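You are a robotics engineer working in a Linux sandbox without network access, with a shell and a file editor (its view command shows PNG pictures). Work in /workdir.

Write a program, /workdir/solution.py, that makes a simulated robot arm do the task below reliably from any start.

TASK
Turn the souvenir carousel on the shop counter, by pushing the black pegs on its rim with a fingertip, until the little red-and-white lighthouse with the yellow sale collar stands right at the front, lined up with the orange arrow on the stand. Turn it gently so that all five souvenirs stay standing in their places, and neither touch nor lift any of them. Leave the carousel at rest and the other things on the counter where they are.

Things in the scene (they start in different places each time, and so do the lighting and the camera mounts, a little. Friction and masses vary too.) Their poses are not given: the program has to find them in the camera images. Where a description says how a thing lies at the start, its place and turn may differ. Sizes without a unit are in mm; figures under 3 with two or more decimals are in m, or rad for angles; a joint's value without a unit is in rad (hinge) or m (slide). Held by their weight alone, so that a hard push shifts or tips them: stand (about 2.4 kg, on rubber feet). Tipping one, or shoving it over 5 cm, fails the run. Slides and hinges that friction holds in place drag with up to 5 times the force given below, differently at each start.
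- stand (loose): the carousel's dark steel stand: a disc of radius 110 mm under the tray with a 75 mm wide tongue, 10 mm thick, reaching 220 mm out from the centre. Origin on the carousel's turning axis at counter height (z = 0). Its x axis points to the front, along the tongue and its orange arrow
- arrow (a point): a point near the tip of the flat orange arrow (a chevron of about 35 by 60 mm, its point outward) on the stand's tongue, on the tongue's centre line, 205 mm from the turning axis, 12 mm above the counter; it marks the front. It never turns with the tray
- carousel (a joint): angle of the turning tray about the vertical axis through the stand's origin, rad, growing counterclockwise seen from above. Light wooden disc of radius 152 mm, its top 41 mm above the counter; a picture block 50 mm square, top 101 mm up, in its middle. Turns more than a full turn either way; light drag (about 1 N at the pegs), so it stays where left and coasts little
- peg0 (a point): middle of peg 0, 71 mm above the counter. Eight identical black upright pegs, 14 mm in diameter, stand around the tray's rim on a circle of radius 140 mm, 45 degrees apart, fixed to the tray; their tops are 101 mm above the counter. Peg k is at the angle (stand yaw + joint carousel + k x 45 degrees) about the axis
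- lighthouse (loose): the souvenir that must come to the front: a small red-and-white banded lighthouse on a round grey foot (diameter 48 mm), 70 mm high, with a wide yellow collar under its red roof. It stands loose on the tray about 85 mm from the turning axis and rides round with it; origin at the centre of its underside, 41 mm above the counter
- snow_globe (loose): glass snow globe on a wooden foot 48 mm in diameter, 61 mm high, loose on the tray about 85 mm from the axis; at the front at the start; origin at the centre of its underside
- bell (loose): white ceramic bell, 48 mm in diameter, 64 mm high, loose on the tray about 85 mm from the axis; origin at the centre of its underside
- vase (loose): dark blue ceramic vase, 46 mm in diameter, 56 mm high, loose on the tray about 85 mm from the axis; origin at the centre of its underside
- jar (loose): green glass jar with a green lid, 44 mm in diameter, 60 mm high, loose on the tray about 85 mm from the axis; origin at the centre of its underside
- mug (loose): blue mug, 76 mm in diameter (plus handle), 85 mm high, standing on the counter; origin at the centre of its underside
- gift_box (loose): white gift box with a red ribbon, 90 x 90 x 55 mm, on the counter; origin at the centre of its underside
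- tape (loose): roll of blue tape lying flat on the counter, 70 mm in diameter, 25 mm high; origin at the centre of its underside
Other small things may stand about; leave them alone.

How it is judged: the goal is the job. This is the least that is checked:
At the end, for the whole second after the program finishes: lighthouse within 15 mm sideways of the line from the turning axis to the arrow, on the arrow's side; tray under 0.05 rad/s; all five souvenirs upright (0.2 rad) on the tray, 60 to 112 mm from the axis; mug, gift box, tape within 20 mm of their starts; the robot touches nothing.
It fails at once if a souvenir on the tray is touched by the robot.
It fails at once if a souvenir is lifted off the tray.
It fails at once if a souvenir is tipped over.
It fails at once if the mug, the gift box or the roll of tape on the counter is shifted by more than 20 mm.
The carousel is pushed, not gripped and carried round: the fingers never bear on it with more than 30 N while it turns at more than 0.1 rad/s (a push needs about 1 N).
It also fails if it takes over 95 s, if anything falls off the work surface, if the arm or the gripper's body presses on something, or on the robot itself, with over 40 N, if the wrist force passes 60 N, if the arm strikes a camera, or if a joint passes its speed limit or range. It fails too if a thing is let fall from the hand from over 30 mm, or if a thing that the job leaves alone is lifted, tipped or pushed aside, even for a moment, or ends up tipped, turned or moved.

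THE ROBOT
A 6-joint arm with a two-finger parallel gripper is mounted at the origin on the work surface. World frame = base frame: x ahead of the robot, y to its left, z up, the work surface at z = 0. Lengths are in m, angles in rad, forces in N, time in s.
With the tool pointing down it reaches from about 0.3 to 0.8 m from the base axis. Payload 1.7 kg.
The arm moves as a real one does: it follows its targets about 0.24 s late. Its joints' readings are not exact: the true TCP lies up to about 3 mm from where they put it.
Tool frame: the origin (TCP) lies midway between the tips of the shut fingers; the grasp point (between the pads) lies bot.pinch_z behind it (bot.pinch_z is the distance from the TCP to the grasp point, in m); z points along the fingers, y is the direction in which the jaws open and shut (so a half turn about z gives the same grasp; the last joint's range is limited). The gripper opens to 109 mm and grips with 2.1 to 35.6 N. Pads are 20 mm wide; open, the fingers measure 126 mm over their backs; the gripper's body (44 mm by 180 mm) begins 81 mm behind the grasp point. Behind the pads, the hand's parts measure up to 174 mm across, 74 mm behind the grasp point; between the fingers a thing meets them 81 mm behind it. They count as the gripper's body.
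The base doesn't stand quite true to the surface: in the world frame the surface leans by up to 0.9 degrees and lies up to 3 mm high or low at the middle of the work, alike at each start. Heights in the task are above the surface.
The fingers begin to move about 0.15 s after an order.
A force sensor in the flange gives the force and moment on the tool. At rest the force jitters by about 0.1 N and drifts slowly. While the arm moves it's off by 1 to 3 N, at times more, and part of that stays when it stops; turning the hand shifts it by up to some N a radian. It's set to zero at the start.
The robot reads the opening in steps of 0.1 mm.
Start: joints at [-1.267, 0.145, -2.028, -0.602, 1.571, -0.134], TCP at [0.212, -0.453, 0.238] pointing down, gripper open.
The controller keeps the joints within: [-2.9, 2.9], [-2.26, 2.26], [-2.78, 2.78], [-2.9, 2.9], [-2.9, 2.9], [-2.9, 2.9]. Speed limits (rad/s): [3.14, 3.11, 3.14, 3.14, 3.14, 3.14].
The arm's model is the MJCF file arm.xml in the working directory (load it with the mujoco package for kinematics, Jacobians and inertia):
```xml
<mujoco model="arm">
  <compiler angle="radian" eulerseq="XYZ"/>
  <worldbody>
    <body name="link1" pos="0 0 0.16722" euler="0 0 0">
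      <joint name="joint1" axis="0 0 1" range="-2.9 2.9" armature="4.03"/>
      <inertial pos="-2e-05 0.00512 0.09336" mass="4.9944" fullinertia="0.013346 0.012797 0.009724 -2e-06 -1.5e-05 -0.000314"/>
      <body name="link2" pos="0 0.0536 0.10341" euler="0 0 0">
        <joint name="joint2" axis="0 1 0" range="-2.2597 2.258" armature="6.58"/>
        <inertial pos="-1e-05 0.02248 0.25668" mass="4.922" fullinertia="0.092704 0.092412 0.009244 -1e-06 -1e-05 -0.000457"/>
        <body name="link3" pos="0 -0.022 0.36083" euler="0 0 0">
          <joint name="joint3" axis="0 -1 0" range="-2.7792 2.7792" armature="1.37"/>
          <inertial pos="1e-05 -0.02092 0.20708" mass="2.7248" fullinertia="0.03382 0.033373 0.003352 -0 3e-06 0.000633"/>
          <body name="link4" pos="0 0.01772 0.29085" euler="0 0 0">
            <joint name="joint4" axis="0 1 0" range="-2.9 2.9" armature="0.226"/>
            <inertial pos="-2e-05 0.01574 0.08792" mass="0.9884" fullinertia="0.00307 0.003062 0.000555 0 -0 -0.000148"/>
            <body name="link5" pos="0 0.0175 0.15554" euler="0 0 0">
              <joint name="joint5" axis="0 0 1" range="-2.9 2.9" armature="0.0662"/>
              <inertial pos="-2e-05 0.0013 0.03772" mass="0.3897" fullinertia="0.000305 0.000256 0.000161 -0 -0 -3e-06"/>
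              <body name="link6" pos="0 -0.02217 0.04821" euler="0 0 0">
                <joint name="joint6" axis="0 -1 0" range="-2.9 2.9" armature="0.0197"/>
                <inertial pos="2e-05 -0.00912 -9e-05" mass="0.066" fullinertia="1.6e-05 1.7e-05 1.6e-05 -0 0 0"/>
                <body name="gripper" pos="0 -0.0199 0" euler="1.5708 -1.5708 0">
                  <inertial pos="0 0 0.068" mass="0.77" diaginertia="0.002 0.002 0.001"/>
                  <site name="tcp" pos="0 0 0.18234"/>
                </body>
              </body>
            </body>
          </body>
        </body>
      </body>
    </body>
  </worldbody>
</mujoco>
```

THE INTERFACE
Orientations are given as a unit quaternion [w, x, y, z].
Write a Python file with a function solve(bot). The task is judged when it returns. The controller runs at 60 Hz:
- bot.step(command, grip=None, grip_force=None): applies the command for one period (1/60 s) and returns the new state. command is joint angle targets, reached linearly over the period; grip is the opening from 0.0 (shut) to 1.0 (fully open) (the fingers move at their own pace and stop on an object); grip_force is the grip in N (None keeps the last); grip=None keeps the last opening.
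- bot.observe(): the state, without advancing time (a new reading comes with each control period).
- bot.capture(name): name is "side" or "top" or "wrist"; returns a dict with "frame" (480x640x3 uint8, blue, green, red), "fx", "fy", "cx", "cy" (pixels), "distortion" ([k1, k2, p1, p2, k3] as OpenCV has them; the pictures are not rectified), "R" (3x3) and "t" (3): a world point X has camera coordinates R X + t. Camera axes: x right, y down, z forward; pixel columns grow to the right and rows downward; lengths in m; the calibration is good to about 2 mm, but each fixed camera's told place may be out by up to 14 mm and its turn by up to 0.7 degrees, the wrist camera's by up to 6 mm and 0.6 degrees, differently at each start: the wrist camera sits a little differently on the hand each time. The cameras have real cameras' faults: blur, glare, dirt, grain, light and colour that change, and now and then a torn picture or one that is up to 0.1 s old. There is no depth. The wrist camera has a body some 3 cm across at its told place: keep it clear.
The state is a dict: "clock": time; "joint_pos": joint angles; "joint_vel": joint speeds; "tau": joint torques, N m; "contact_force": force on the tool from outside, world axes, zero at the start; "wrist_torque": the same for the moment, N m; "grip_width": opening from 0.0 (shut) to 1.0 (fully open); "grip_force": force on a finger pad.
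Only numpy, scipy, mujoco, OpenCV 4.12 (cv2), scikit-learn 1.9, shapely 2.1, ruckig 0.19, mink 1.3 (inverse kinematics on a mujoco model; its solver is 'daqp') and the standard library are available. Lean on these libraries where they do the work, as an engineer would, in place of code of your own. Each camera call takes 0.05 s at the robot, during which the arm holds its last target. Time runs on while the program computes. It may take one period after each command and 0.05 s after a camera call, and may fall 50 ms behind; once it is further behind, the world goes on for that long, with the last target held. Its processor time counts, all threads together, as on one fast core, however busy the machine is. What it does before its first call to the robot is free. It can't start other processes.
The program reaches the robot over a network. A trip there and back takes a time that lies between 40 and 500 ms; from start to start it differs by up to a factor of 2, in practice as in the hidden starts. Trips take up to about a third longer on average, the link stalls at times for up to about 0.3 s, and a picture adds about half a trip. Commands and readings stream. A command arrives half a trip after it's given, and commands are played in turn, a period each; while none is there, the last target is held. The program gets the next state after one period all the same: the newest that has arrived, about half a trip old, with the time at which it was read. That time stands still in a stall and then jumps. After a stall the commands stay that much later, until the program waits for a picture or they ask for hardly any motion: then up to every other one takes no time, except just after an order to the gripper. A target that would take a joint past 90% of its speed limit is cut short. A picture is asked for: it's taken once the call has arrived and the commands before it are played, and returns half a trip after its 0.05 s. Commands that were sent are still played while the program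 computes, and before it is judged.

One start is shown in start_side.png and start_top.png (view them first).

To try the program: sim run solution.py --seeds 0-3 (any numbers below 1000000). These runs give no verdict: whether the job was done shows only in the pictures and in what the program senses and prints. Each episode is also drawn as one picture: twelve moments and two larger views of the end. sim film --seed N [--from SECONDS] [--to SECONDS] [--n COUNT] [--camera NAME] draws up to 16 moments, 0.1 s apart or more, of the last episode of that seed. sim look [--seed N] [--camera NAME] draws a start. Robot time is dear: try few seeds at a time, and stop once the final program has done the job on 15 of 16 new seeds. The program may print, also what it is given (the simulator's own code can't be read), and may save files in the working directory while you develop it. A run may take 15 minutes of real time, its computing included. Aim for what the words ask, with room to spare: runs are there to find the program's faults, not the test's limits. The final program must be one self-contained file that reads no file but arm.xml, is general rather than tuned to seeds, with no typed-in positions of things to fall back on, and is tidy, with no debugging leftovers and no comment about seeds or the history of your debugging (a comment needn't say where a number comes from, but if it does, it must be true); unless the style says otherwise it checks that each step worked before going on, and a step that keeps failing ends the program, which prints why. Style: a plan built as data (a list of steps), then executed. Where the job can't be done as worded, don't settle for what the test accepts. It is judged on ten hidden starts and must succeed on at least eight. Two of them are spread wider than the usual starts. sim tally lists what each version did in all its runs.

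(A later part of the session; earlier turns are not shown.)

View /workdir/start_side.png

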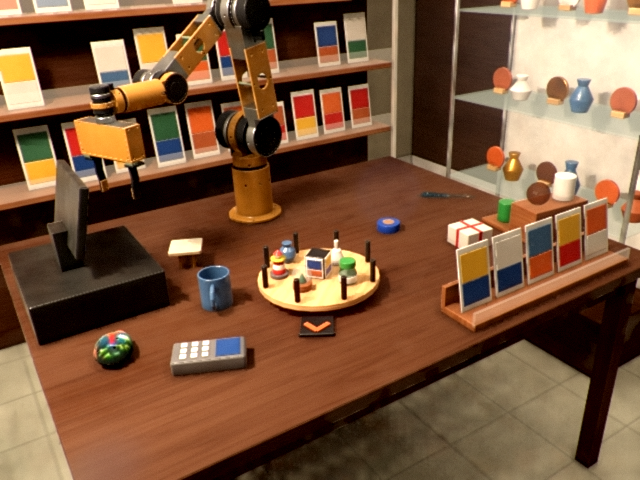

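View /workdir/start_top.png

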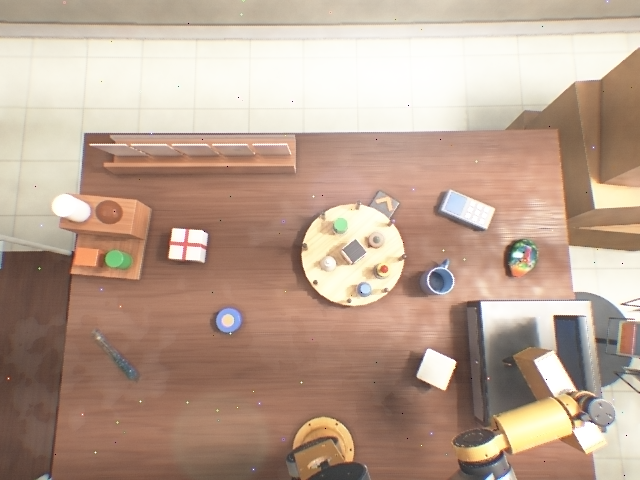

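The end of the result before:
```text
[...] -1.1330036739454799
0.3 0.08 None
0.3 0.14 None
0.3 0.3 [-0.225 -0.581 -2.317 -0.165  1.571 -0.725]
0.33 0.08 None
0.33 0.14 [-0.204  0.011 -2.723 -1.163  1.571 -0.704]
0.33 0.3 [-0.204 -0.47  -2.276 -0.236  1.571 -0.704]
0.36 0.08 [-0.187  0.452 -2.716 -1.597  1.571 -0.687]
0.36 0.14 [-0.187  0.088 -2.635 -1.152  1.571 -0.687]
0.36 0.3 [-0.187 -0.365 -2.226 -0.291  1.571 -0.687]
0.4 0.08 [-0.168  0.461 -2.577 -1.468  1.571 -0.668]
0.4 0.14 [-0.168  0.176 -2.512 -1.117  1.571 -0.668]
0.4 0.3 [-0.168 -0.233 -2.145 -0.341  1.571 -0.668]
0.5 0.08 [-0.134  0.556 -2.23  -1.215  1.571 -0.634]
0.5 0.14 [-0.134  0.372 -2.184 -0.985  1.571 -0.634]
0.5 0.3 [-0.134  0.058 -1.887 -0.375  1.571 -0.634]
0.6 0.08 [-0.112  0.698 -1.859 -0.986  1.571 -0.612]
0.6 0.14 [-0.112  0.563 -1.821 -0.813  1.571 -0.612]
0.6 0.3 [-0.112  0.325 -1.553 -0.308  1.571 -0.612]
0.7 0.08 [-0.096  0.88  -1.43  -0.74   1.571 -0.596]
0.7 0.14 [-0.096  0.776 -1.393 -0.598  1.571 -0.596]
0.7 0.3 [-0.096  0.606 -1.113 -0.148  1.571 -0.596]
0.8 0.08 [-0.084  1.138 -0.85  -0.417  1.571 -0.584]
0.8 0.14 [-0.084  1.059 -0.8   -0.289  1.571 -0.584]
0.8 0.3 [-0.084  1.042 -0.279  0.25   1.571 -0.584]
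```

```bash
cd /workdir; cat base.py > collect.py; cat >> collect.py <<'E'
import pickle,time
def solve(bot):
    a=Arm(bot); out=[]
    def cap(n):
        c=bot.capture(n); c['name']=n; c['q']=bot.observe()['joint_pos']; c['qc']=a.q; c['clock']=bot.observe()['clock']; out.append(c); return c
    c,s,s2=find_tray(cap('top')); cap('side'); print(c,s,s2)
    p,R=a.fk(a.q)
    a.move(a.ik([p[0],p[1],0.33],np.arctan2(R[1,0],R[0,0]),a.q))
    for yaw in (-np.pi/2,0,np.pi/2):
        a.move(a.ik([*c,0.30],yaw,a.q)); a.hold(0.6); cap('wrist'); cap('wrist')
    a.hold(1.5,0.0); cap('wrist'); cap('side')
    print([round(o['clock'],2) for o in out])
    pickle.dump(out,open('data/c_%d_%d.pkl'%(c[0]*1000,c[1]*1000),'wb'))
E
sim run collect.py --seeds 9-14; ls data
```

```text
seed 9: ran (14.19 s)
  peaks (forces smoothed over 0.04 s; joint_speed as a share of its limit): {'wrist_N': 0.85, 'joint_speed': 0.6}
  printed:
    [0.52  0.016] 0.8672161 0.30286434
    [0.27, 0.62, 4.54, 4.91, 7.36, 7.72, 10.18, 10.57, 12.44, 12.78]
seed 10: ran (13.22 s)
  peaks (forces smoothed over 0.04 s; joint_speed as a share of its limit): {'wrist_N': 0.82, 'joint_speed': 0.6}
  printed:
    [0.52  0.031] 0.8887671 0.31984624
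    [0.19, 0.44, 4.27, 4.53, 6.89, 7.18, 9.56, 9.82, 11.59, 11.85]
seed 11: ran (13.19 s)
  peaks (forces smoothed over 0.04 s; joint_speed as a share of its limit): {'wrist_N': 0.82, 'joint_speed': 0.6}
  printed:
    [0.529 0.037] 0.812911 0.34340784
    [0.18, 0.47, 4.3, 4.57, 6.92, 7.18, 9.55, 9.81, 11.55, 11.82]
seed 12: ran (14.47 s)
  peaks (forces smoothed over 0.04 s; joint_speed as a share of its limit): {'wrist_N': 1.67, 'joint_speed': 0.6}
  printed:
    [0.493 0.196] 0.8759198 0.34105924
    [0.24, 0.61, 4.85, 5.22, 7.67, 8.03, 10.49, 10.84, 12.68, 13.06]
seed 13: ran (13.88 s)
  peaks (forces smoothed over 0.04 s; joint_speed as a share of its limit): {'wrist_N': 0.86, 'joint_speed': 0.6}
  printed:
    [ 0.571 -0.038] 0.877494 0.35819054
    [0.24, 0.57, 4.37, 4.7, 7.22, 7.56, 10.0, 10.32, 12.16, 12.49]
seed 14: ran (13.5 s)
  peaks (forces smoothed over 0.04 s; joint_speed as a share of its limit): {'wrist_N': 0.86, 'joint_speed': 0.6}
  printed:
    [ 0.559 -0.119] 0.80561984 0.2994063
    [0.23, 0.55, 4.18, 4.5, 6.92, 7.24, 9.67, 9.97, 11.79, 12.11]
seed 9 drawn, picture: /workdir/pics/film_7_9.png
seed 10 drawn, picture: /workdir/pics/film_7_10.png
seed 11 drawn, picture: /workdir/pics/film_7_11.png
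seed 12 drawn, picture: /workdir/pics/film_7_12.png
seed 13 drawn, picture: /workdir/pics/film_7_13.png
seed 14 drawn, picture: /workdir/pics/film_7_14.png
6 run
c_493_196.pkl
c_520_16.pkl
c_520_31.pkl
c_529_37.pkl
c_559_-118.pkl
c_571_-37.pkl
```

```bash
cd /workdir; python -c "
import cv2,numpy as np,pickle,glob
D=[pickle.load(open(f,'rb')) for f in sorted(glob.glob('data/c_*'))]
for k in (0,1):
  cv2.imwrite(f'm{k}.png',np.vstack([np.hstack([d[i]['frame'] for i in (2,4,8)]) for d in D[3*k:3*k+3]]))
cv2.imwrite('m2.png',np.vstack([np.hstack([d[9]['frame'] for d in D[k:k+2]]) for k in (0,4)]))
"
```

View /workdir/m0.png

View /workdir/m1.png

View /workdir/m2.png

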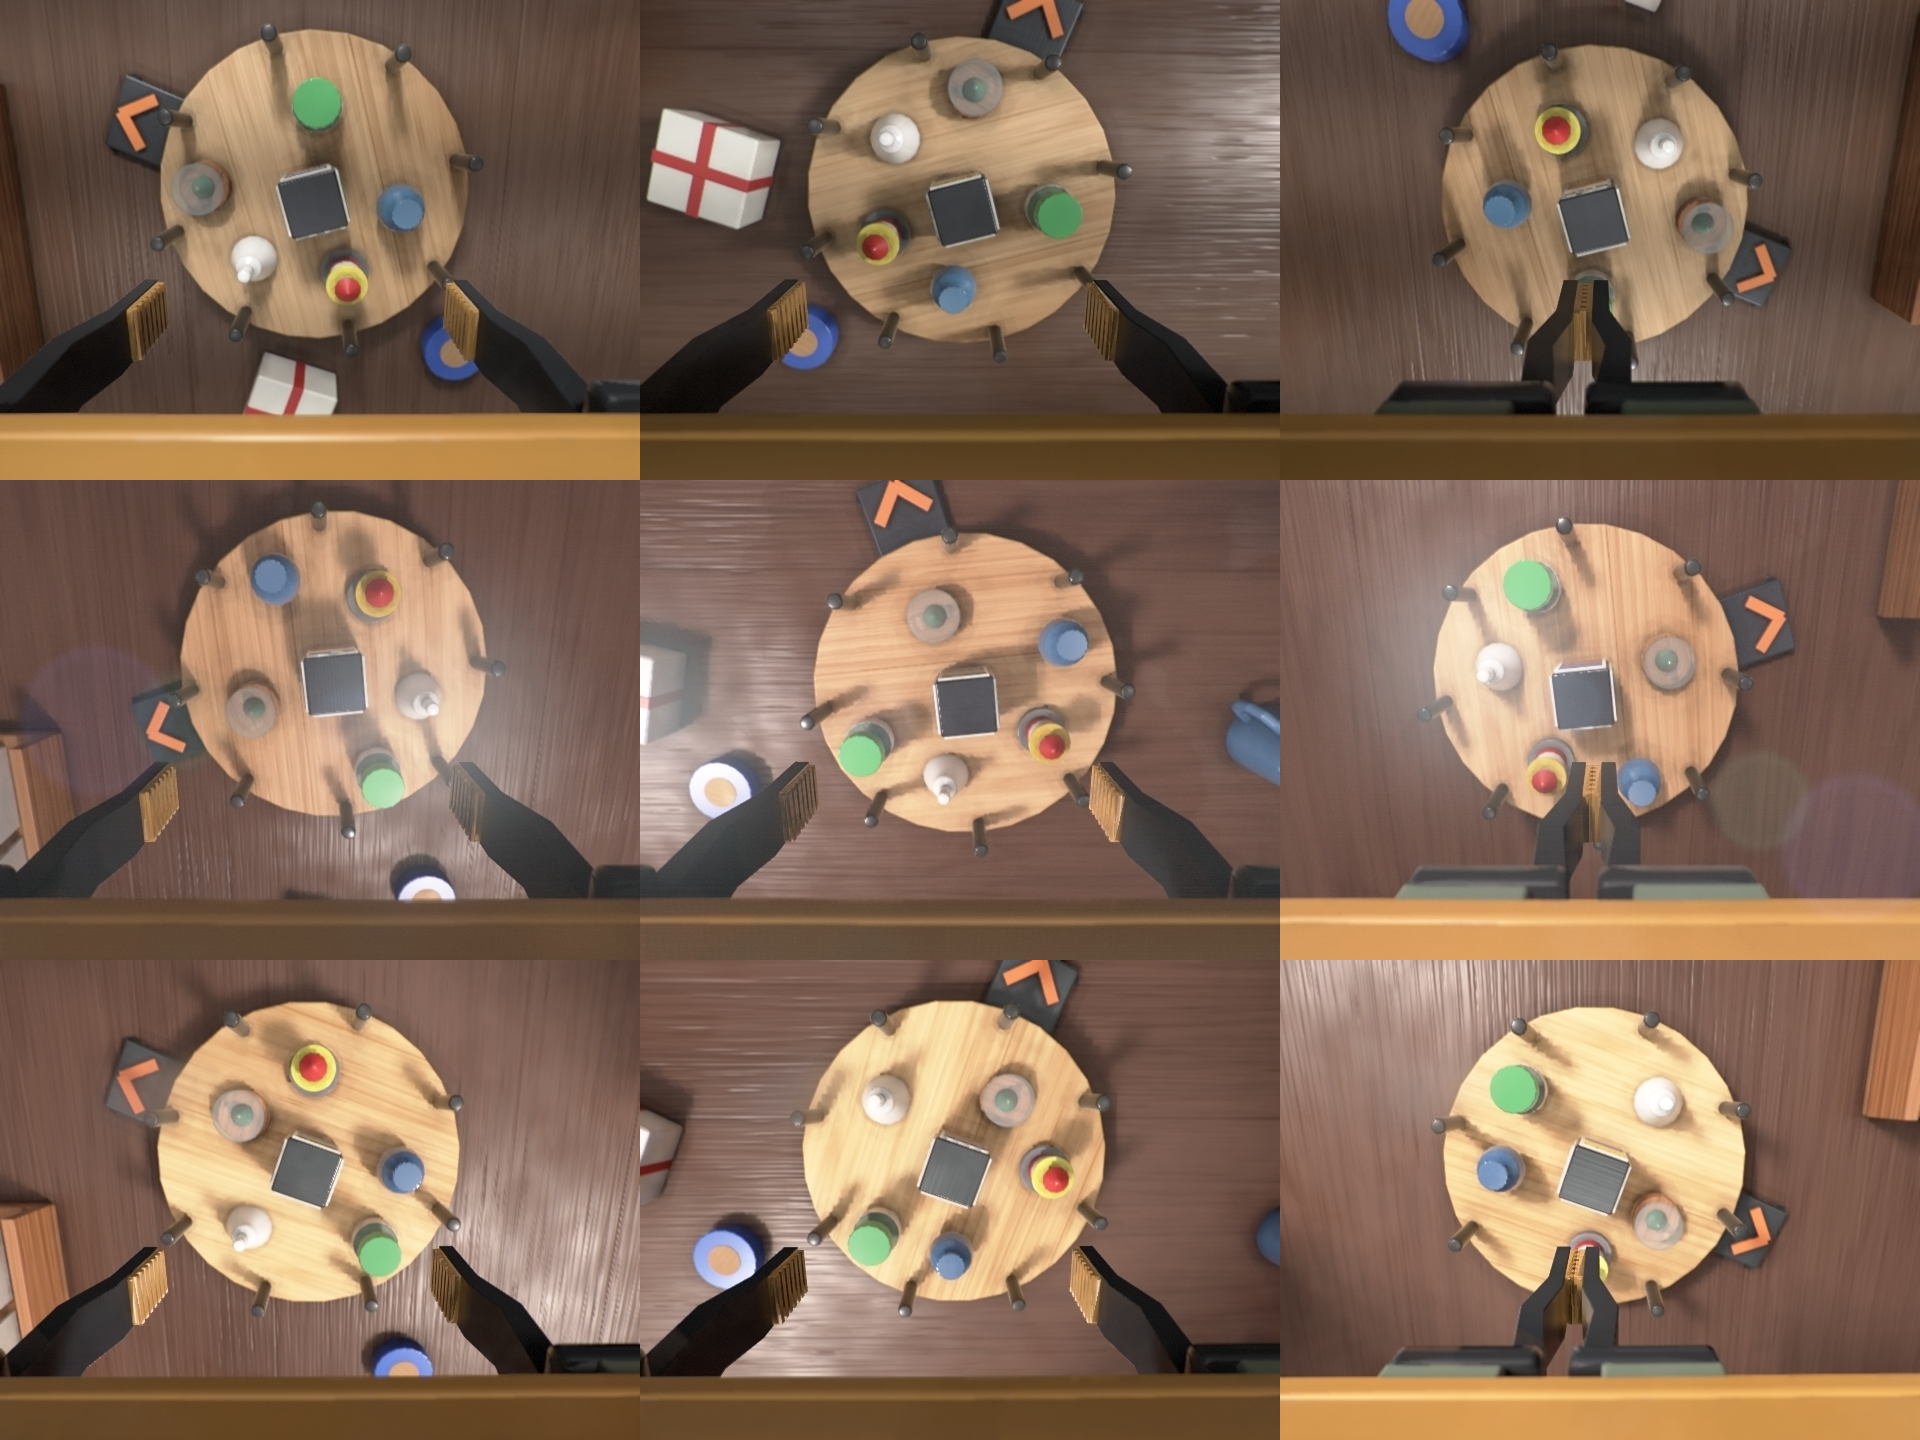

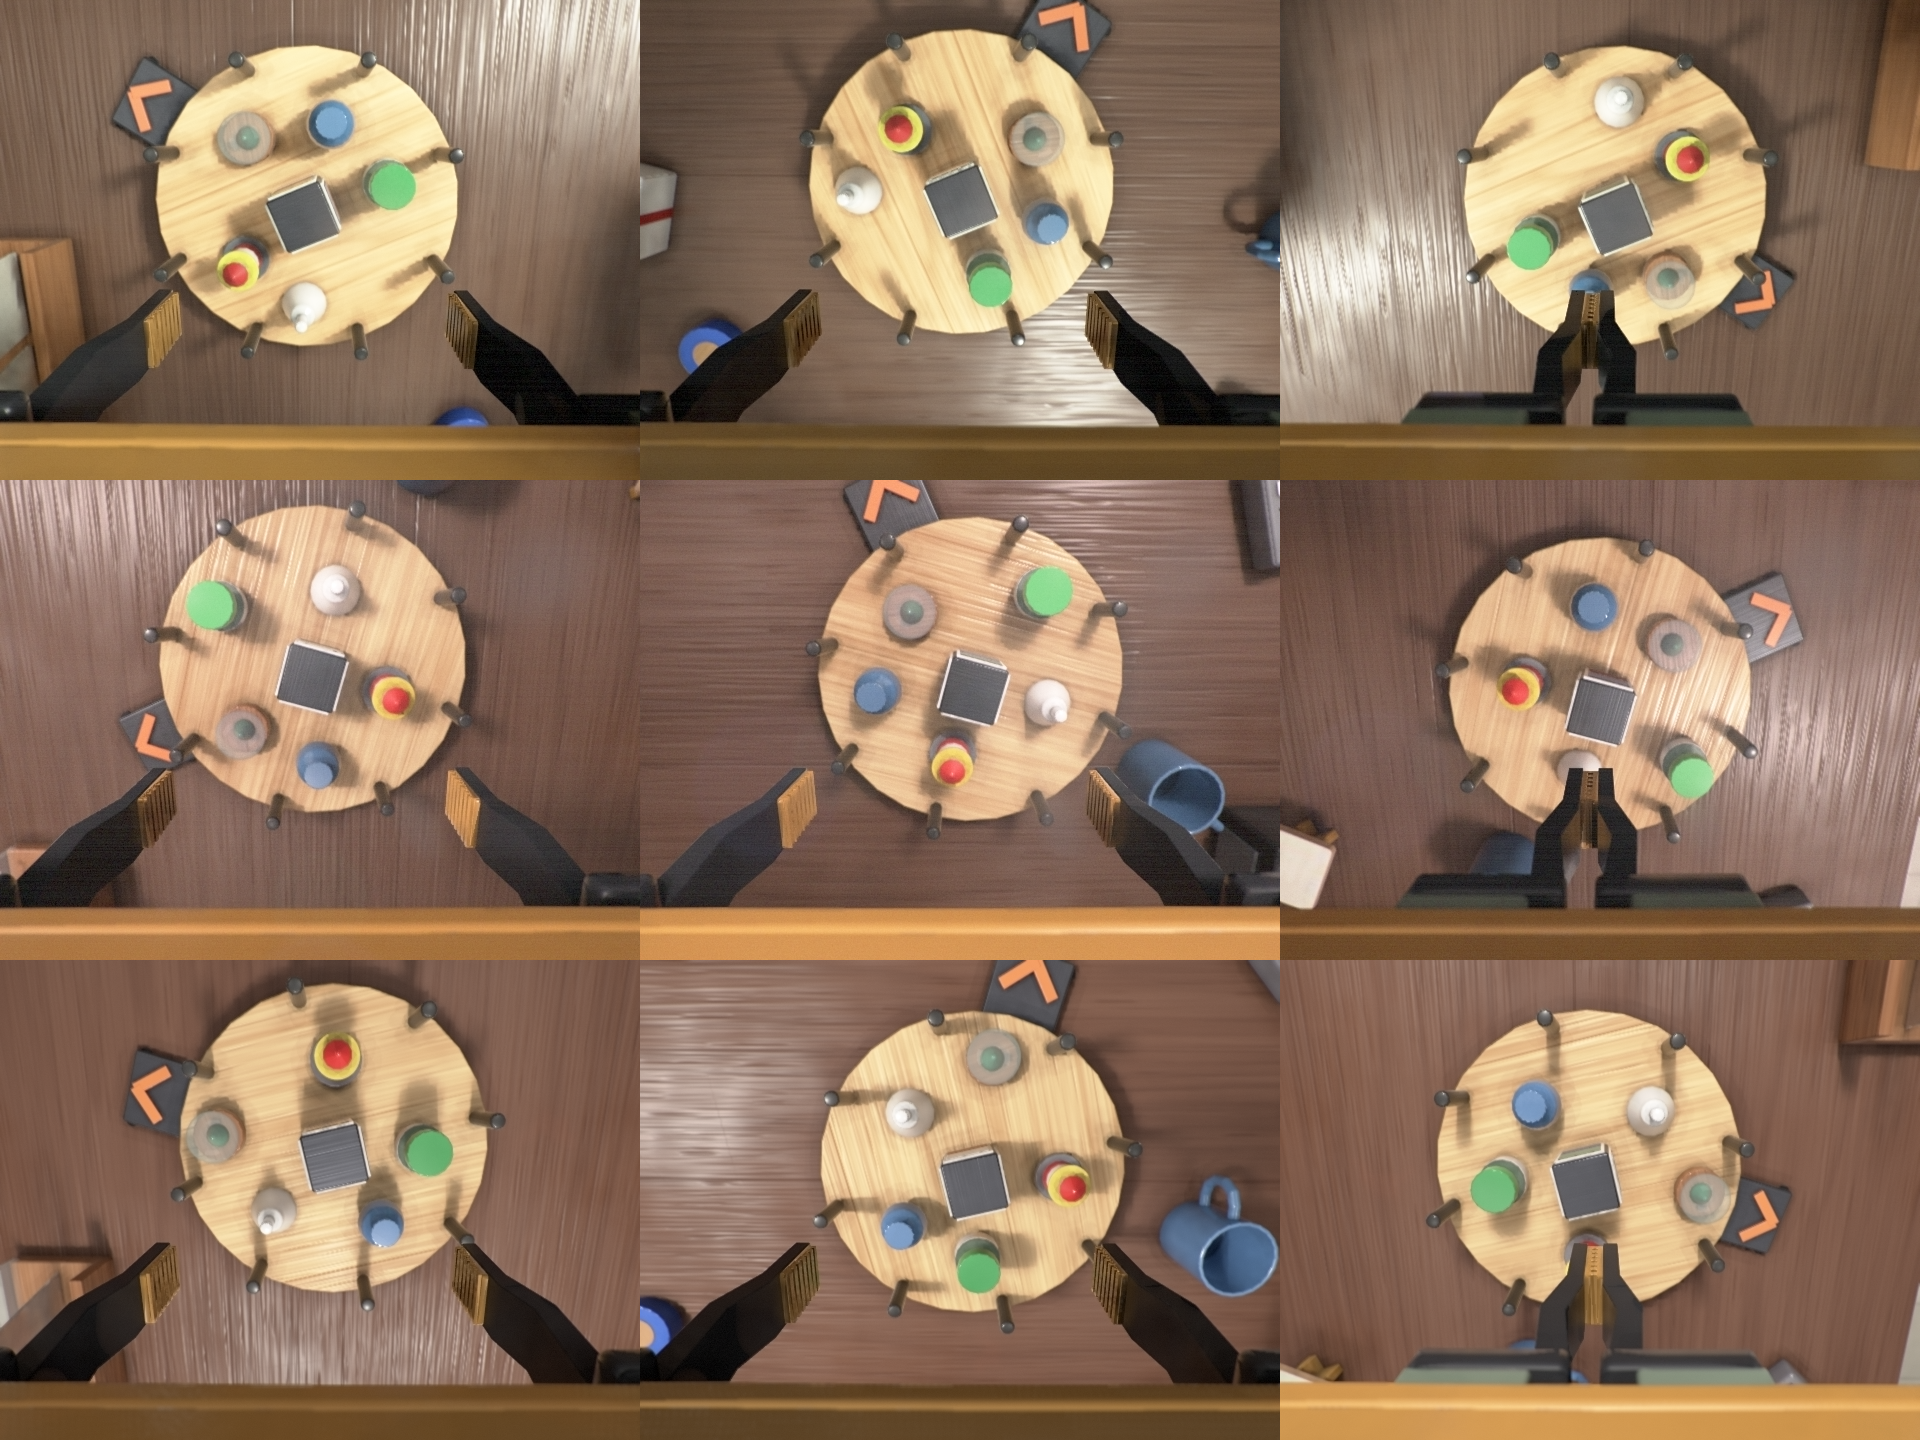

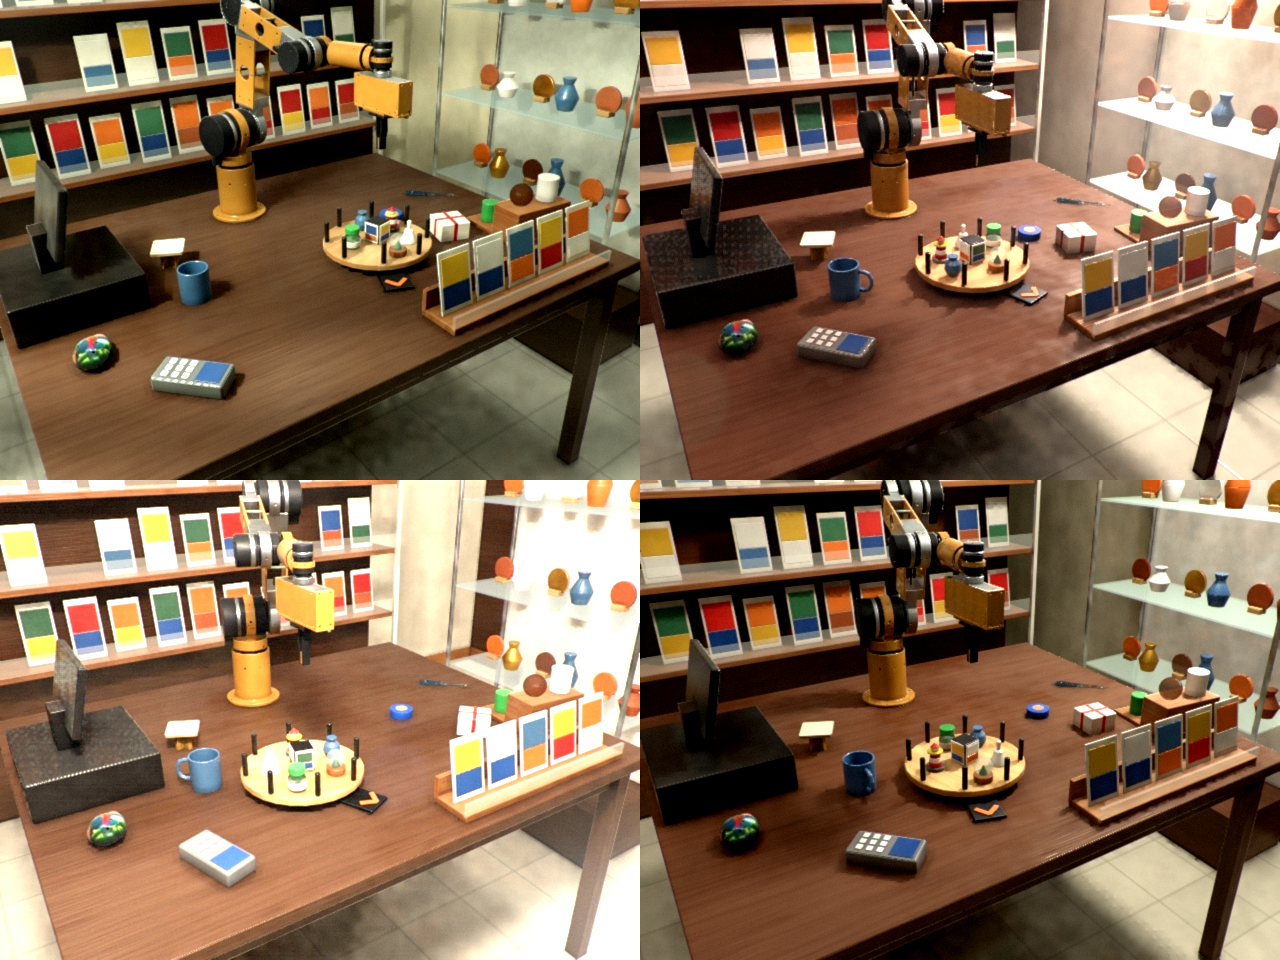

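```bash
cd /workdir; cat > solution.py <<'E'
"""Turn the souvenir carousel until the lighthouse stands at the arrow.

A fixed camera finds the tray roughly. The wrist camera then measures the axis,
pegs, arrow and lighthouse from two opposite views, so that errors in its mount
cancel. The shut fingers go down between two pegs and push one of them along the
peg circle. The result is measured again and corrected if need be.
"""
from dataclasses import dataclass
from typing import Callable

import cv2
import mink
import mujoco
import numpy as np
from ruckig import InputParameter, Ruckig, Trajectory
from scipy.interpolate import make_interp_spline
from scipy.ndimage import gaussian_filter1d
from scipy.optimize import least_squares

# The carousel (m, rad; heights above the counter)
TRAY_RADIUS, TRAY_Z = 0.152, 0.041
PEG_COUNT, PEG_CIRCLE, PEG_RADIUS = 8, 0.140, 0.007
PEG_PITCH = 2 * np.pi / PEG_COUNT
SOUVENIR_BAND = (0.060, 0.112)
ROOF_Z, ROOF_RADIUS, COLLAR_RADIUS = 0.099, 0.013, 0.020
ARROW_Z, ARROW_TIP = 0.012, 0.205
ARROW_ARM_END = (0.181, 0.026)  # forward, sideways

# The robot
PERIOD = 1 / 60
OPEN, SHUT = 1.0, 0.0
FINGER_THICKNESS = 0.0085
JOINT_MARGIN = 0.08
WORKSPACE = ((0.1, -0.65), (1.0, 0.65))
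PUSH_REACH = (0.36, 0.72)
EASY_REACH = 0.50

# The job
LOOK_Z, HOVER_Z, PUSH_Z = 0.33, 0.16, 0.079
RUN_UP = np.radians(12)  # free travel before the finger meets the peg
BACK_OFF = np.radians(6)
TURN_SPEED = 0.3  # rad/s
DESCENT_SPEED = 0.06  # m/s
FORCE_LIMIT = 15.0  # N
ALIGNED = np.radians(2.5)
MAX_STROKES = 4
LAST_STROKE_START = 68.0  # s


class StepFailed(Exception):
    """A step did not work; it may be tried again."""


def wrap(angle, period=2 * np.pi):
    return (angle + period / 2) % period - period / 2


def mean_angle(angles, period=2 * np.pi):
    return angles[0] + np.mean(wrap(np.array(angles) - angles[0], period))


def bearing(xy):
    return np.arctan2(xy[1], xy[0])


def polar(centre, angle, forward, sideways=0.0):
    """Points at `forward` along the ray from `centre` and `sideways` to its left."""
    c, s = np.cos(angle), np.sin(angle)
    return centre[0] + forward * c - sideways * s, centre[1] + forward * s + sideways * c


# ---------------------------------------------------------------- perception

class Picture:
    """A camera picture in Lab colours that is read at world points."""

    def __init__(self, shot):
        self.shot = shot
        smooth = cv2.medianBlur(shot["frame"], 3).astype(np.float32) / 255
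        self.lab = cv2.cvtColor(smooth, cv2.COLOR_BGR2Lab)
        self.R, self.t = np.array(shot["R"]), np.array(shot["t"])

    @property
    def position(self):
        return -self.R.T @ self.t

    def shift(self, offset):
        self.t = self.t - self.R @ offset

    def sample(self, x, y, z):
        """Lab values at the world points, which broadcast to two or more dimensions."""
        points = np.stack(np.broadcast_arrays(x, y, z), axis=-1)
        local = points @ self.R.T + self.t
        u, v = local[..., 0] / local[..., 2], local[..., 1] / local[..., 2]
        k1, k2, p1, p2, k3 = self.shot["distortion"]
        r2 = np.minimum(u * u + v * v, 1.5)  # the lens model folds back far outside the frame
        gain = 1 + r2 * (k1 + r2 * (k2 + r2 * k3))
        col = self.shot["fx"] * (u * gain + 2 * p1 * u * v + p2 * (r2 + 2 * u * u)) + self.shot["cx"]
        row = self.shot["fy"] * (v * gain + 2 * p2 * u * v + p1 * (r2 + 2 * v * v)) + self.shot["cy"]
        maps = [m.reshape(len(m), -1).astype(np.float32) for m in (col, row)]
        values = cv2.remap(self.lab, *maps, cv2.INTER_LINEAR, borderMode=cv2.BORDER_REPLICATE)
        return values.reshape(*col.shape, 3)


@dataclass
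class Carousel:
    """The axis, and the bearings about it in the world frame."""
    centre: np.ndarray
    peg: float
    lighthouse: float
    lighthouse_radius: float
    arrow: float | None

    @property
    def turn_needed(self):
        return wrap(self.arrow - self.lighthouse)


def grid(low, high, cell):
    return np.meshgrid(*(np.arange(a, b, cell) for a, b in zip(low, high)), indexing="ij")


def kernel_grid(radius, cell):
    count = int(np.ceil(radius / cell))
    axis = np.arange(-count, count + 1) * cell
    return np.meshgrid(axis, axis, indexing="ij")


def search_tray(picture, low, high):
    """Centre of the light disc of the tray's size within a rectangle of the counter."""
    cell = 0.003
    x, y = grid(low, high, cell)
    light = cv2.GaussianBlur(picture.sample(x, y, TRAY_Z)[..., 0], (0, 0), 1.2)
    slopes = np.gradient(light)
    strength = np.hypot(*slopes) + 0.6
    offsets = kernel_grid(TRAY_RADIUS + 5 * cell, cell)
    ring = np.exp(-0.5 * ((np.hypot(*offsets) - TRAY_RADIUS) / cell) ** 2)
    ring /= ring.sum() * TRAY_RADIUS
    score = -sum(cv2.filter2D(slope / strength, -1, ring * offset, borderType=cv2.BORDER_CONSTANT)
                 for slope, offset in zip(slopes, offsets))
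    best = np.unravel_index(score.argmax(), score.shape)
    rival = score[np.hypot(x - x[best], y - y[best]) > 0.05].max()
    if score[best] < max(0.35, 1.2 * rival):
        raise StepFailed("no clear disc of the tray's size in the picture")
    return np.array([x[best], y[best]])


def fit_rim(picture, centre):
    """Refine the centre on the rim, and correct the camera's height by the rim's size."""
    angles = np.linspace(0, 2 * np.pi, 240, endpoint=False)
    radii = TRAY_RADIUS + np.arange(-0.012, 0.012, 0.0005)
    x, y = polar(centre, angles[:, None], radii)
    slope = gaussian_filter1d(picture.sample(x, y, TRAY_Z)[..., 0], 2.0, axis=1, order=1)
    edge = np.column_stack(polar(centre, angles, radii[slope.argmin(axis=1)]))
    fit = least_squares(lambda p: np.linalg.norm(edge - p[:2], axis=1) - p[2],
                        [*centre, TRAY_RADIUS], loss="cauchy", f_scale=0.001)
    centre, scale = fit.x[:2], TRAY_RADIUS / fit.x[2]
    if np.mean(np.abs(fit.fun) < 0.002) < 0.55 or abs(scale - 1) > 0.05:
        raise StepFailed("the tray's rim does not fit a circle of its size")
    picture.shift((scale - 1) * (picture.position - [*centre, TRAY_Z]))
    return centre


def find_pegs(picture, centre):
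    """Bearing of a peg: the phase at which all eight shafts are darker than both their flanks."""
    phases = np.arange(0, PEG_PITCH, np.radians(0.25))
    angles = (phases[:, None] + PEG_PITCH * np.arange(PEG_COUNT))[..., None, None]
    heights = TRAY_Z + np.linspace(0.002, 0.030, 6)[:, None]

    def lightness(sideways):
        x, y = polar(centre, angles, PEG_CIRCLE, PEG_RADIUS * np.array(sideways))
        return picture.sample(x, y, heights)[..., 0].mean(axis=(2, 3))

    flanks = np.minimum(lightness([-2.0, -1.5]), lightness([1.5, 2.0]))
    contrast = flanks - lightness(np.linspace(-0.8, 0.8, 5))
    best = contrast.mean(axis=1).argmax()
    if np.sum(contrast[best] > 5) < 5:
        raise StepFailed("the pegs are not clear in the picture")
    return phases[best]


def find_lighthouse(picture, centre):
    """Bearing and radius of the red roof within its yellow collar."""
    cell = 0.001
    x, y = grid(centre - PEG_CIRCLE, centre + PEG_CIRCLE, cell)
    radius = np.hypot(x - centre[0], y - centre[1])
    band = (radius > SOUVENIR_BAND[0]) & (radius < SOUVENIR_BAND[1])
    lab = picture.sample(x, y, ROOF_Z)
    tint = np.maximum(lab - np.median(lab[band], axis=0), 0)
    offset = np.hypot(*kernel_grid(COLLAR_RADIUS, cell))
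    roof = offset <= ROOF_RADIUS
    collar = (offset <= COLLAR_RADIUS) & ~roof
    kernel = roof / roof.sum() - collar / collar.sum()
    score = cv2.filter2D(tint[..., 1] - tint[..., 2], -1, kernel) * band
    best = np.unravel_index(score.argmax(), score.shape)
    rival = score[np.hypot(x - x[best], y - y[best]) > 0.04].max()
    if score[best] < max(8.0, 2 * rival):
        raise StepFailed("the lighthouse is not clear in the picture")
    return bearing(np.array([x[best], y[best]]) - centre), radius[best]


def find_arrow(picture, centre):
    """Bearing of the orange chevron on the dark tongue, or None if it is hidden."""
    angles = np.arange(0, 2 * np.pi, np.radians(0.25))
    sideways = np.linspace(-1, 1, 20) * ARROW_ARM_END[1]
    forward = np.interp(np.abs(sideways), [0, ARROW_ARM_END[1]], [ARROW_TIP, ARROW_ARM_END[0]])

    def orange(shifts):
        x, y = polar(centre, angles[:, None, None], forward + np.array(shifts)[:, None], sideways)
        return picture.sample(x, y, ARROW_Z)[..., 1:].sum(axis=-1).mean(axis=1)

    contrast = orange([-0.004, 0, 0.004]) - np.maximum(orange([-0.015]), orange([0.013]))
    left, right = (half.mean(axis=1) for half in np.split(contrast, 2, axis=1))
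    score = gaussian_filter1d(left + right, 3, mode="wrap")
    best = score.argmax()
    rival = score[np.abs(wrap(angles - angles[best])) > 0.35].max()
    if min(left[best], right[best]) < max(8.0, 0.3 * score[best]) or score[best] < 2 * rival:
        return None
    return angles[best]


def read_view(picture, rough_centre):
    centre = fit_rim(picture, search_tray(picture, rough_centre - 0.25, rough_centre + 0.25))
    return Carousel(centre, find_pegs(picture, centre), *find_lighthouse(picture, centre),
                    find_arrow(picture, centre))


def merge_views(first, second):
    """Average two opposite views; their agreement also shows that the tray is at rest."""
    arrows = [view.arrow for view in (first, second) if view.arrow is not None]
    if not arrows:
        raise StepFailed("the arrow is not clear in either view")
    if (np.linalg.norm(first.centre - second.centre) > 0.04
            or abs(wrap(first.peg - second.peg, PEG_PITCH)) > np.radians(3)
            or abs(wrap(first.lighthouse - second.lighthouse)) > np.radians(5)
            or abs(wrap(arrows[0] - arrows[-1])) > np.radians(3)):
        raise StepFailed("the two views of the carousel disagree")
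    return Carousel((first.centre + second.centre) / 2,
                    mean_angle([first.peg, second.peg], PEG_PITCH),
                    mean_angle([first.lighthouse, second.lighthouse]),
                    (first.lighthouse_radius + second.lighthouse_radius) / 2,
                    mean_angle(arrows))


# -------------------------------------------------------------------- motion

@dataclass
class Move:
    """A path through evenly spaced joint waypoints, started from the current target."""
    name: str
    waypoints: list
    grip: float
    min_duration: float = 0.0  # of the whole path at cruising speed
    guarded: bool = False


class Arm:
    """Kinematics with the tool pointing down, and the playing of moves."""

    CRUISE = np.array([0.9, 0.9, 0.9, 0.9, 0.9, 1.8])  # rad/s
    RAMP = 0.5  # s

    def __init__(self, bot):
        model = mujoco.MjModel.from_xml_path("arm.xml")
        self.joint_limit = model.jnt_range[:, 1] - JOINT_MARGIN
        self.configuration = mink.Configuration(model)
        self.task = mink.FrameTask("tcp", "site", position_cost=1.0, orientation_cost=0.3)
        self.bot = bot
        self.target = np.array(bot.observe()["joint_pos"])

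    def pose(self, joints):
        """Position and yaw of the tool."""
        self.configuration.update(joints)
        tool = self.configuration.get_transform_frame_to_world("tcp", "site")
        return tool.translation(), bearing(tool.rotation().as_matrix()[:, 0])

    def joints_for(self, position, yaw, near=None):
        """Joints for a tool pose, continuing from `near` or else with the last joint least turned."""
        if near is None:
            near = self.target.copy()
            near[0] = bearing(position)
            near[5] = wrap(near[0] - yaw)
        rotation = mink.SO3.from_z_radians(yaw) @ mink.SO3.from_x_radians(np.pi)
        self.task.set_target(mink.SE3.from_rotation_and_translation(rotation, np.array(position)))
        self.configuration.update(near)
        for _ in range(30):
            step = mink.solve_ik(self.configuration, [self.task], 1.0, "daqp", damping=1e-4, limits=[])
            self.configuration.integrate_inplace(step, 1.0)
            if np.linalg.norm(self.task.compute_error(self.configuration)) < 1e-4:
                joints = self.configuration.q.copy()
                if np.all(np.abs(joints) < self.joint_limit):
                    return joints
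                break
        raise StepFailed(f"the arm cannot reach {np.round(position, 3)}")

    def trace(self, start, poses):
        """Joint waypoints through the (position, yaw) poses that follow on from `start`."""
        path = [start]
        for position, yaw in poses:
            path.append(self.joints_for(position, yaw, path[-1]))
        return path[1:]

    def vertical(self, start, height):
        (x, y, z), yaw = self.pose(start)
        return self.trace(start, [((x, y, h), yaw) for h in np.linspace(z, height, 6)[1:]])

    def play(self, move):
        path = np.array([self.target, *move.waypoints])
        segments = len(path) - 1
        curve = make_interp_spline(np.linspace(0, 1, len(path)), path, k=min(3, segments))
        duration = segments * np.max(np.abs(np.diff(path, axis=0)) / self.CRUISE)
        rate = 1 / max(duration, move.min_duration, self.RAMP)
        request, progress = InputParameter(1), Trajectory(1)
        request.current_position, request.target_position = [0.0], [1.0]
        request.max_velocity = [rate]
        request.max_acceleration = [2 * rate / self.RAMP]
        request.max_jerk = [4 * rate / self.RAMP ** 2]
        Ruckig(1).calculate(request, progress)

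        rest_force = np.array(self.bot.observe()["contact_force"])
        for time in np.arange(PERIOD, progress.duration + PERIOD, PERIOD):
            self.target = curve(progress.at_time(min(time, progress.duration))[0][0])
            state = self.bot.step(self.target, grip=move.grip)
            force = np.linalg.norm(state["contact_force"] - rest_force)
            if move.guarded and force > FORCE_LIMIT:
                self.target = np.array(state["joint_pos"])
                raise StepFailed(f"{move.name}: met {force:.0f} N")
        self.settle(move)

    def settle(self, move):
        """Hold until the readings show the arm and the fingers where they were sent."""
        for _ in range(round(3.0 / PERIOD)):
            state = self.bot.step(self.target)
            if (np.abs(state["joint_pos"] - self.target).max() < 0.006
                    and np.abs(state["joint_vel"]).max() < 0.02
                    and abs(state["grip_width"] - move.grip) < 0.03):
                return
        raise StepFailed(f"{move.name}: the arm or the fingers did not arrive")


def stroke_moves(arm, centre, start, end, flip):
    """Moves that take the shut fingers along the peg circle, a finger's back leading."""
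    def pose(angle, height=PUSH_Z):
        return (*polar(centre, angle, PEG_CIRCLE), height), angle + flip

    def arc(joints, begin, finish):
        count = int(abs(finish - begin) / np.radians(8)) + 4
        return arm.trace(joints, [pose(a) for a in np.linspace(begin, finish, count)[1:]])

    hover = arm.joints_for(*pose(start, HOVER_Z))
    down = arm.vertical(hover, PUSH_Z)
    push = arc(down[-1], start, end)
    back = arc(push[-1], end, end - np.sign(end - start) * BACK_OFF)
    return [
        Move("go above the gap", [hover], SHUT),
        Move("go down between the pegs", down, SHUT, (HOVER_Z - PUSH_Z) / DESCENT_SPEED, guarded=True),
        Move("push the peg", push, SHUT, abs(end - start) / TURN_SPEED, guarded=True),
        Move("back off the peg", back, SHUT),
        Move("lift clear", arm.vertical(back[-1], HOVER_Z), SHUT),
    ]


def plan_stroke(arm, carousel):
    """The stroke on the handiest peg; it makes only part of the turn if the whole is out of reach."""
    direction = np.sign(carousel.turn_needed)
    behind = direction * np.arcsin((PEG_RADIUS + FINGER_THICKNESS) / PEG_CIRCLE)
    for share in (1.0, 0.5):
        options = []
        for peg in carousel.peg + PEG_PITCH * np.arange(PEG_COUNT):
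            start = peg - behind - direction * RUN_UP
            end = peg - behind + share * carousel.turn_needed
            reach = np.hypot(*polar(carousel.centre, np.linspace(start, end, 30), PEG_CIRCLE))
            if PUSH_REACH[0] < reach.min() and reach.max() < PUSH_REACH[1]:
                options.append((np.abs(reach - EASY_REACH).max(), start, end))
        for _, start, end in sorted(options):
            middle = (start + end) / 2 - bearing(carousel.centre)
            flip = 0.0 if np.cos(middle) > 0 else np.pi  # centres the last joint's travel
            try:
                return stroke_moves(arm, carousel.centre, start, end, flip)
            except StepFailed:
                continue
    raise StepFailed("no peg can be pushed within the arm's reach")


# ---------------------------------------------------------------------- plan

class Job:
    """The actions of the plan and what they have found out."""

    def __init__(self, bot):
        self.bot = bot
        self.arm = Arm(bot)
        self.rough_centre = None
        self.carousel = None
        self.first_seen = None

    def aligned(self):
        return abs(self.carousel.turn_needed) < ALIGNED

    def done_pushing(self):
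        return self.aligned() or self.bot.observe()["clock"] > LAST_STROKE_START

    def find_tray(self, attempt):
        camera = "top" if attempt < 3 else "side"
        self.rough_centre = search_tray(Picture(self.bot.capture(camera)), *WORKSPACE)

    def raise_hand(self, _attempt):
        self.arm.play(Move("raise the hand", self.arm.vertical(self.arm.target, LOOK_Z), OPEN))

    def look(self, yaw):
        joints = self.arm.joints_for((*self.rough_centre, LOOK_Z), yaw)
        self.arm.play(Move("go above the tray", [joints], OPEN))
        for _ in range(round(0.15 / PERIOD)):  # a picture can be 0.1 s old
            self.bot.step(self.arm.target)
        try:
            return read_view(Picture(self.bot.capture("wrist")), self.rough_centre)
        except StepFailed:  # a fault such as a torn picture is gone in the next one
            return read_view(Picture(self.bot.capture("wrist")), self.rough_centre)

    def measure(self, attempt):
        """Look from two opposite sides; each new attempt turns the views, which moves the glare."""
        side = -np.pi / 2 if self.arm.target[5] > 0 else np.pi / 2
        yaw = bearing(self.rough_centre) + side + (0.0, 0.6, -0.6, 0.0)[attempt]
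        self.carousel = merge_views(self.look(yaw), self.look(yaw + np.pi))
        self.rough_centre = self.carousel.centre
        self.first_seen = self.first_seen or self.carousel
        print(f"lighthouse is {np.degrees(self.carousel.turn_needed):+.1f} deg from the arrow")

    def push(self, _attempt):
        """One stroke. If it is cut short the fingers come straight up, and the next step measures."""
        moves = plan_stroke(self.arm, self.carousel)
        self.carousel = None
        try:
            for move in moves:
                self.arm.play(move)
        except StepFailed as reason:
            print(f"stroke cut short: {reason}")
            self.arm.play(Move("lift clear", self.arm.vertical(self.arm.target, HOVER_Z), SHUT))

    def check_undisturbed(self, _attempt):
        now, before = self.carousel, self.first_seen
        if np.linalg.norm(now.centre - before.centre) > 0.01:
            raise StepFailed("the stand has moved")
        slip = wrap((now.lighthouse - now.peg) - (before.lighthouse - before.peg), PEG_PITCH)
        if np.hypot(slip * now.lighthouse_radius, now.lighthouse_radius - before.lighthouse_radius) > 0.01:
            raise StepFailed("the lighthouse has left its place on the tray")

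    def check_aligned(self, _attempt):
        if not self.aligned():
            raise StepFailed("the lighthouse is still not lined up with the arrow")


@dataclass
class Step:
    name: str
    action: Callable[[int], None]
    tries: int = 1
    skip_if: Callable[[], bool] = lambda: False


def build_plan(job):
    stroke = [
        Step("push a peg", job.push, skip_if=job.done_pushing),
        Step("measure the result", job.measure, tries=4, skip_if=lambda: job.carousel is not None),
        Step("check that only the tray moved", job.check_undisturbed),
    ]
    return [
        Step("find the tray", job.find_tray, tries=5),
        Step("raise the hand", job.raise_hand, tries=2),
        Step("measure the carousel", job.measure, tries=4),
        *stroke * MAX_STROKES,
        Step("check the alignment", job.check_aligned),
    ]


def run_step(step):
    for attempt in range(step.tries):
        try:
            step.action(attempt)
            return True
        except StepFailed as reason:
            print(f"{step.name}, try {attempt + 1} of {step.tries}: {reason}")
    return False


def solve(bot):
    for step in build_plan(Job(bot)):
        if not step.skip_if() and not run_step(step):
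            print(f"stopped: could not {step.name}")
            return
    print("done: the lighthouse stands at the arrow")
E
cat > off.py <<'E'
from solution import *
import solution as S, pickle,glob,time
np.set_printoptions(precision=4,suppress=True)
rows=[];arr=[]
for f in sorted(glob.glob('data/c_*')):
    d=pickle.load(open(f,'rb')); c=search_tray(Picture(d[0]),*WORKSPACE)
    try: cs=search_tray(Picture(d[1]),*WORKSPACE)
    except StepFailed as e: cs=e
    print(f,c,cs); row=[]
    for i in (2,3,4,6,7):
        p=Picture(d[i]); z0=p.position[2]; t=time.time()
        try: v=read_view(p,c)
        except StepFailed as e: print(e); continue
        L=np.array(polar((0,0),v.lighthouse,v.lighthouse_radius))
        print('  ',v.centre,'dz %.4f peg %.2f lh %.2f r %.3f'%(p.position[2]-z0,np.degrees(v.peg),np.degrees(v.lighthouse),v.lighthouse_radius),v.arrow and round(np.degrees(v.arrow),2),L,'%.3f'%(time.time()-t))
        if i in (2,6) and v.arrow is not None:
            a,b=grid((.15,-.05),(.23,.05),.0005); arr.append(p.sample(*polar(v.centre,v.arrow,a,b),ARROW_Z))
            a,b=grid((-.04,-.05),(.04,.05),.0005); rows.append(p.sample(v.centre[0]+L[0]+a,v.centre[1]+L[1]+b,ROOF_Z))
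n=min(8,len(arr))
im=(cv2.cvtColor(np.vstack([np.hstack(arr[:n]),np.hstack(rows[:n])]),cv2.COLOR_Lab2BGR)*255).astype(np.uint8)
h,w=arr[0].shape[:2]
for k in range(n):
    P=lambda f,s:(int(k*w+(s+.05)/.0005),int((f-.15)/.0005))
    for sg in (-1,1): cv2.line(im,P(ARROW_TIP,0),P(ARROW_ARM_END[0],sg*ARROW_ARM_END[1]),(255,0,0))
    for r in (ROOF_RADIUS,COLLAR_RADIUS): cv2.circle(im,(k*w+100,h+80),int(r/.0005),(255,0,0))
cv2.imwrite('m.png',im)
E
python off.py
```

View /workdir/m.png

```text
data/c_493_196.pkl [0.493 0.196] [0.496 0.166]
   [0.4954 0.1891] dz 0.0008 peg 14.00 lh 111.54 r 0.082 None [-0.03   0.076] 0.123
   [0.4955 0.1891] dz 0.0008 peg 14.25 lh 111.80 r 0.081 None [-0.03   0.075] 0.111
   [0.4926 0.1917] dz 0.0011 peg 14.50 lh 111.80 r 0.081 None [-0.03   0.075] 0.122
   [0.4901 0.1889] dz 0.0015 peg 14.50 lh 111.54 r 0.082 None [-0.03   0.076] 0.115
   [0.4901 0.1889] dz 0.0015 peg 14.50 lh 111.54 r 0.082 None [-0.03   0.076] 0.123
data/c_520_16.pkl [0.52  0.016] [0.505 0.004]
   [0.5038 0.0094] dz 0.0042 peg 5.50 lh -115.06 r 0.085 None [-0.036 -0.077] 0.115
   [0.5038 0.0094] dz 0.0043 peg 5.50 lh -115.06 r 0.085 None [-0.036 -0.077] 0.111
   [0.5074 0.0081] dz 0.0045 peg 5.75 lh -115.06 r 0.085 None [-0.036 -0.077] 0.108
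   [0.5088 0.0118] dz 0.0047 peg 5.75 lh -114.78 r 0.086 None [-0.036 -0.078] 0.110
   [0.5088 0.0118] dz 0.0047 peg 5.75 lh -114.78 r 0.086 None [-0.036 -0.078] 0.110
data/c_520_31.pkl [0.52  0.031] no clear disc of the tray's size in the picture
   [0.5287 0.0322] dz 0.0083 peg 25.25 lh -93.77 r 0.091 None [-0.006 -0.091] 0.112
   [0.5287 0.0322] dz 0.0084 peg 25.50 lh -93.77 r 0.091 None [-0.006 -0.091] 0.125
   [0.5191 0.0345] dz 0.0085 peg 25.50 lh -93.14 r 0.091 None [-0.005 -0.091] 0.112
   [0.5169 0.0249] dz 0.0087 peg 25.25 lh -93.18 r 0.090 None [-0.005 -0.09 ] 0.125
   [0.5169 0.025 ] dz 0.0087 peg 25.25 lh -93.18 r 0.090 None [-0.005 -0.09 ] 0.113
data/c_529_37.pkl [0.529 0.037] [0.538 0.031]
   [0.5388 0.0423] dz 0.0075 peg 22.25 lh 38.99 r 0.081 327.0 [0.063 0.051] 0.110
   [0.5388 0.0423] dz 0.0075 peg 22.25 lh 38.99 r 0.081 327.0 [0.063 0.051] 0.111
   [0.5372 0.0327] dz 0.0078 peg 22.25 lh 40.07 r 0.082 327.25 [0.063 0.053] 0.114
   [0.5469 0.0311] dz 0.0079 peg 22.50 lh 39.99 r 0.081 None [0.062 0.052] 0.109
   [0.5469 0.0311] dz 0.0079 peg 22.50 lh 39.99 r 0.081 None [0.062 0.052] 0.114
data/c_559_-118.pkl [ 0.559 -0.119] [ 0.595 -0.164]
   [ 0.5631 -0.1302] dz 0.0058 peg 29.50 lh 166.33 r 0.076 None [-0.074  0.018] 0.102
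   [ 0.5631 -0.1302] dz 0.0058 peg 29.50 lh 166.33 r 0.076 None [-0.074  0.018] 0.103
   [ 0.5599 -0.1322] dz 0.0060 peg 29.75 lh 166.33 r 0.076 None [-0.074  0.018] 0.099
   [ 0.5618 -0.1354] dz 0.0063 peg 29.50 lh 166.15 r 0.075 None [-0.073  0.018] 0.099
   [ 0.5618 -0.1354] dz 0.0064 peg 29.50 lh 166.15 r 0.075 None [-0.073  0.018] 0.100
data/c_571_-37.pkl [ 0.571 -0.038] [ 0.535 -0.035]
   [ 0.5544 -0.0499] dz 0.0036 peg 13.00 lh -90.67 r 0.086 None [-0.001 -0.086] 0.110
   [ 0.5544 -0.0499] dz 0.0036 peg 13.00 lh -90.67 r 0.086 None [-0.001 -0.086] 0.111
   [ 0.5592 -0.0534] dz 0.0038 peg 13.00 lh -91.33 r 0.086 None [-0.002 -0.086] 0.109
   [ 0.5628 -0.0485] dz 0.0042 peg 13.00 lh -91.32 r 0.087 None [-0.002 -0.087] 0.110
   [ 0.5628 -0.0485] dz 0.0041 peg 13.00 lh -91.32 r 0.087 None [-0.002 -0.087] 0.117
```

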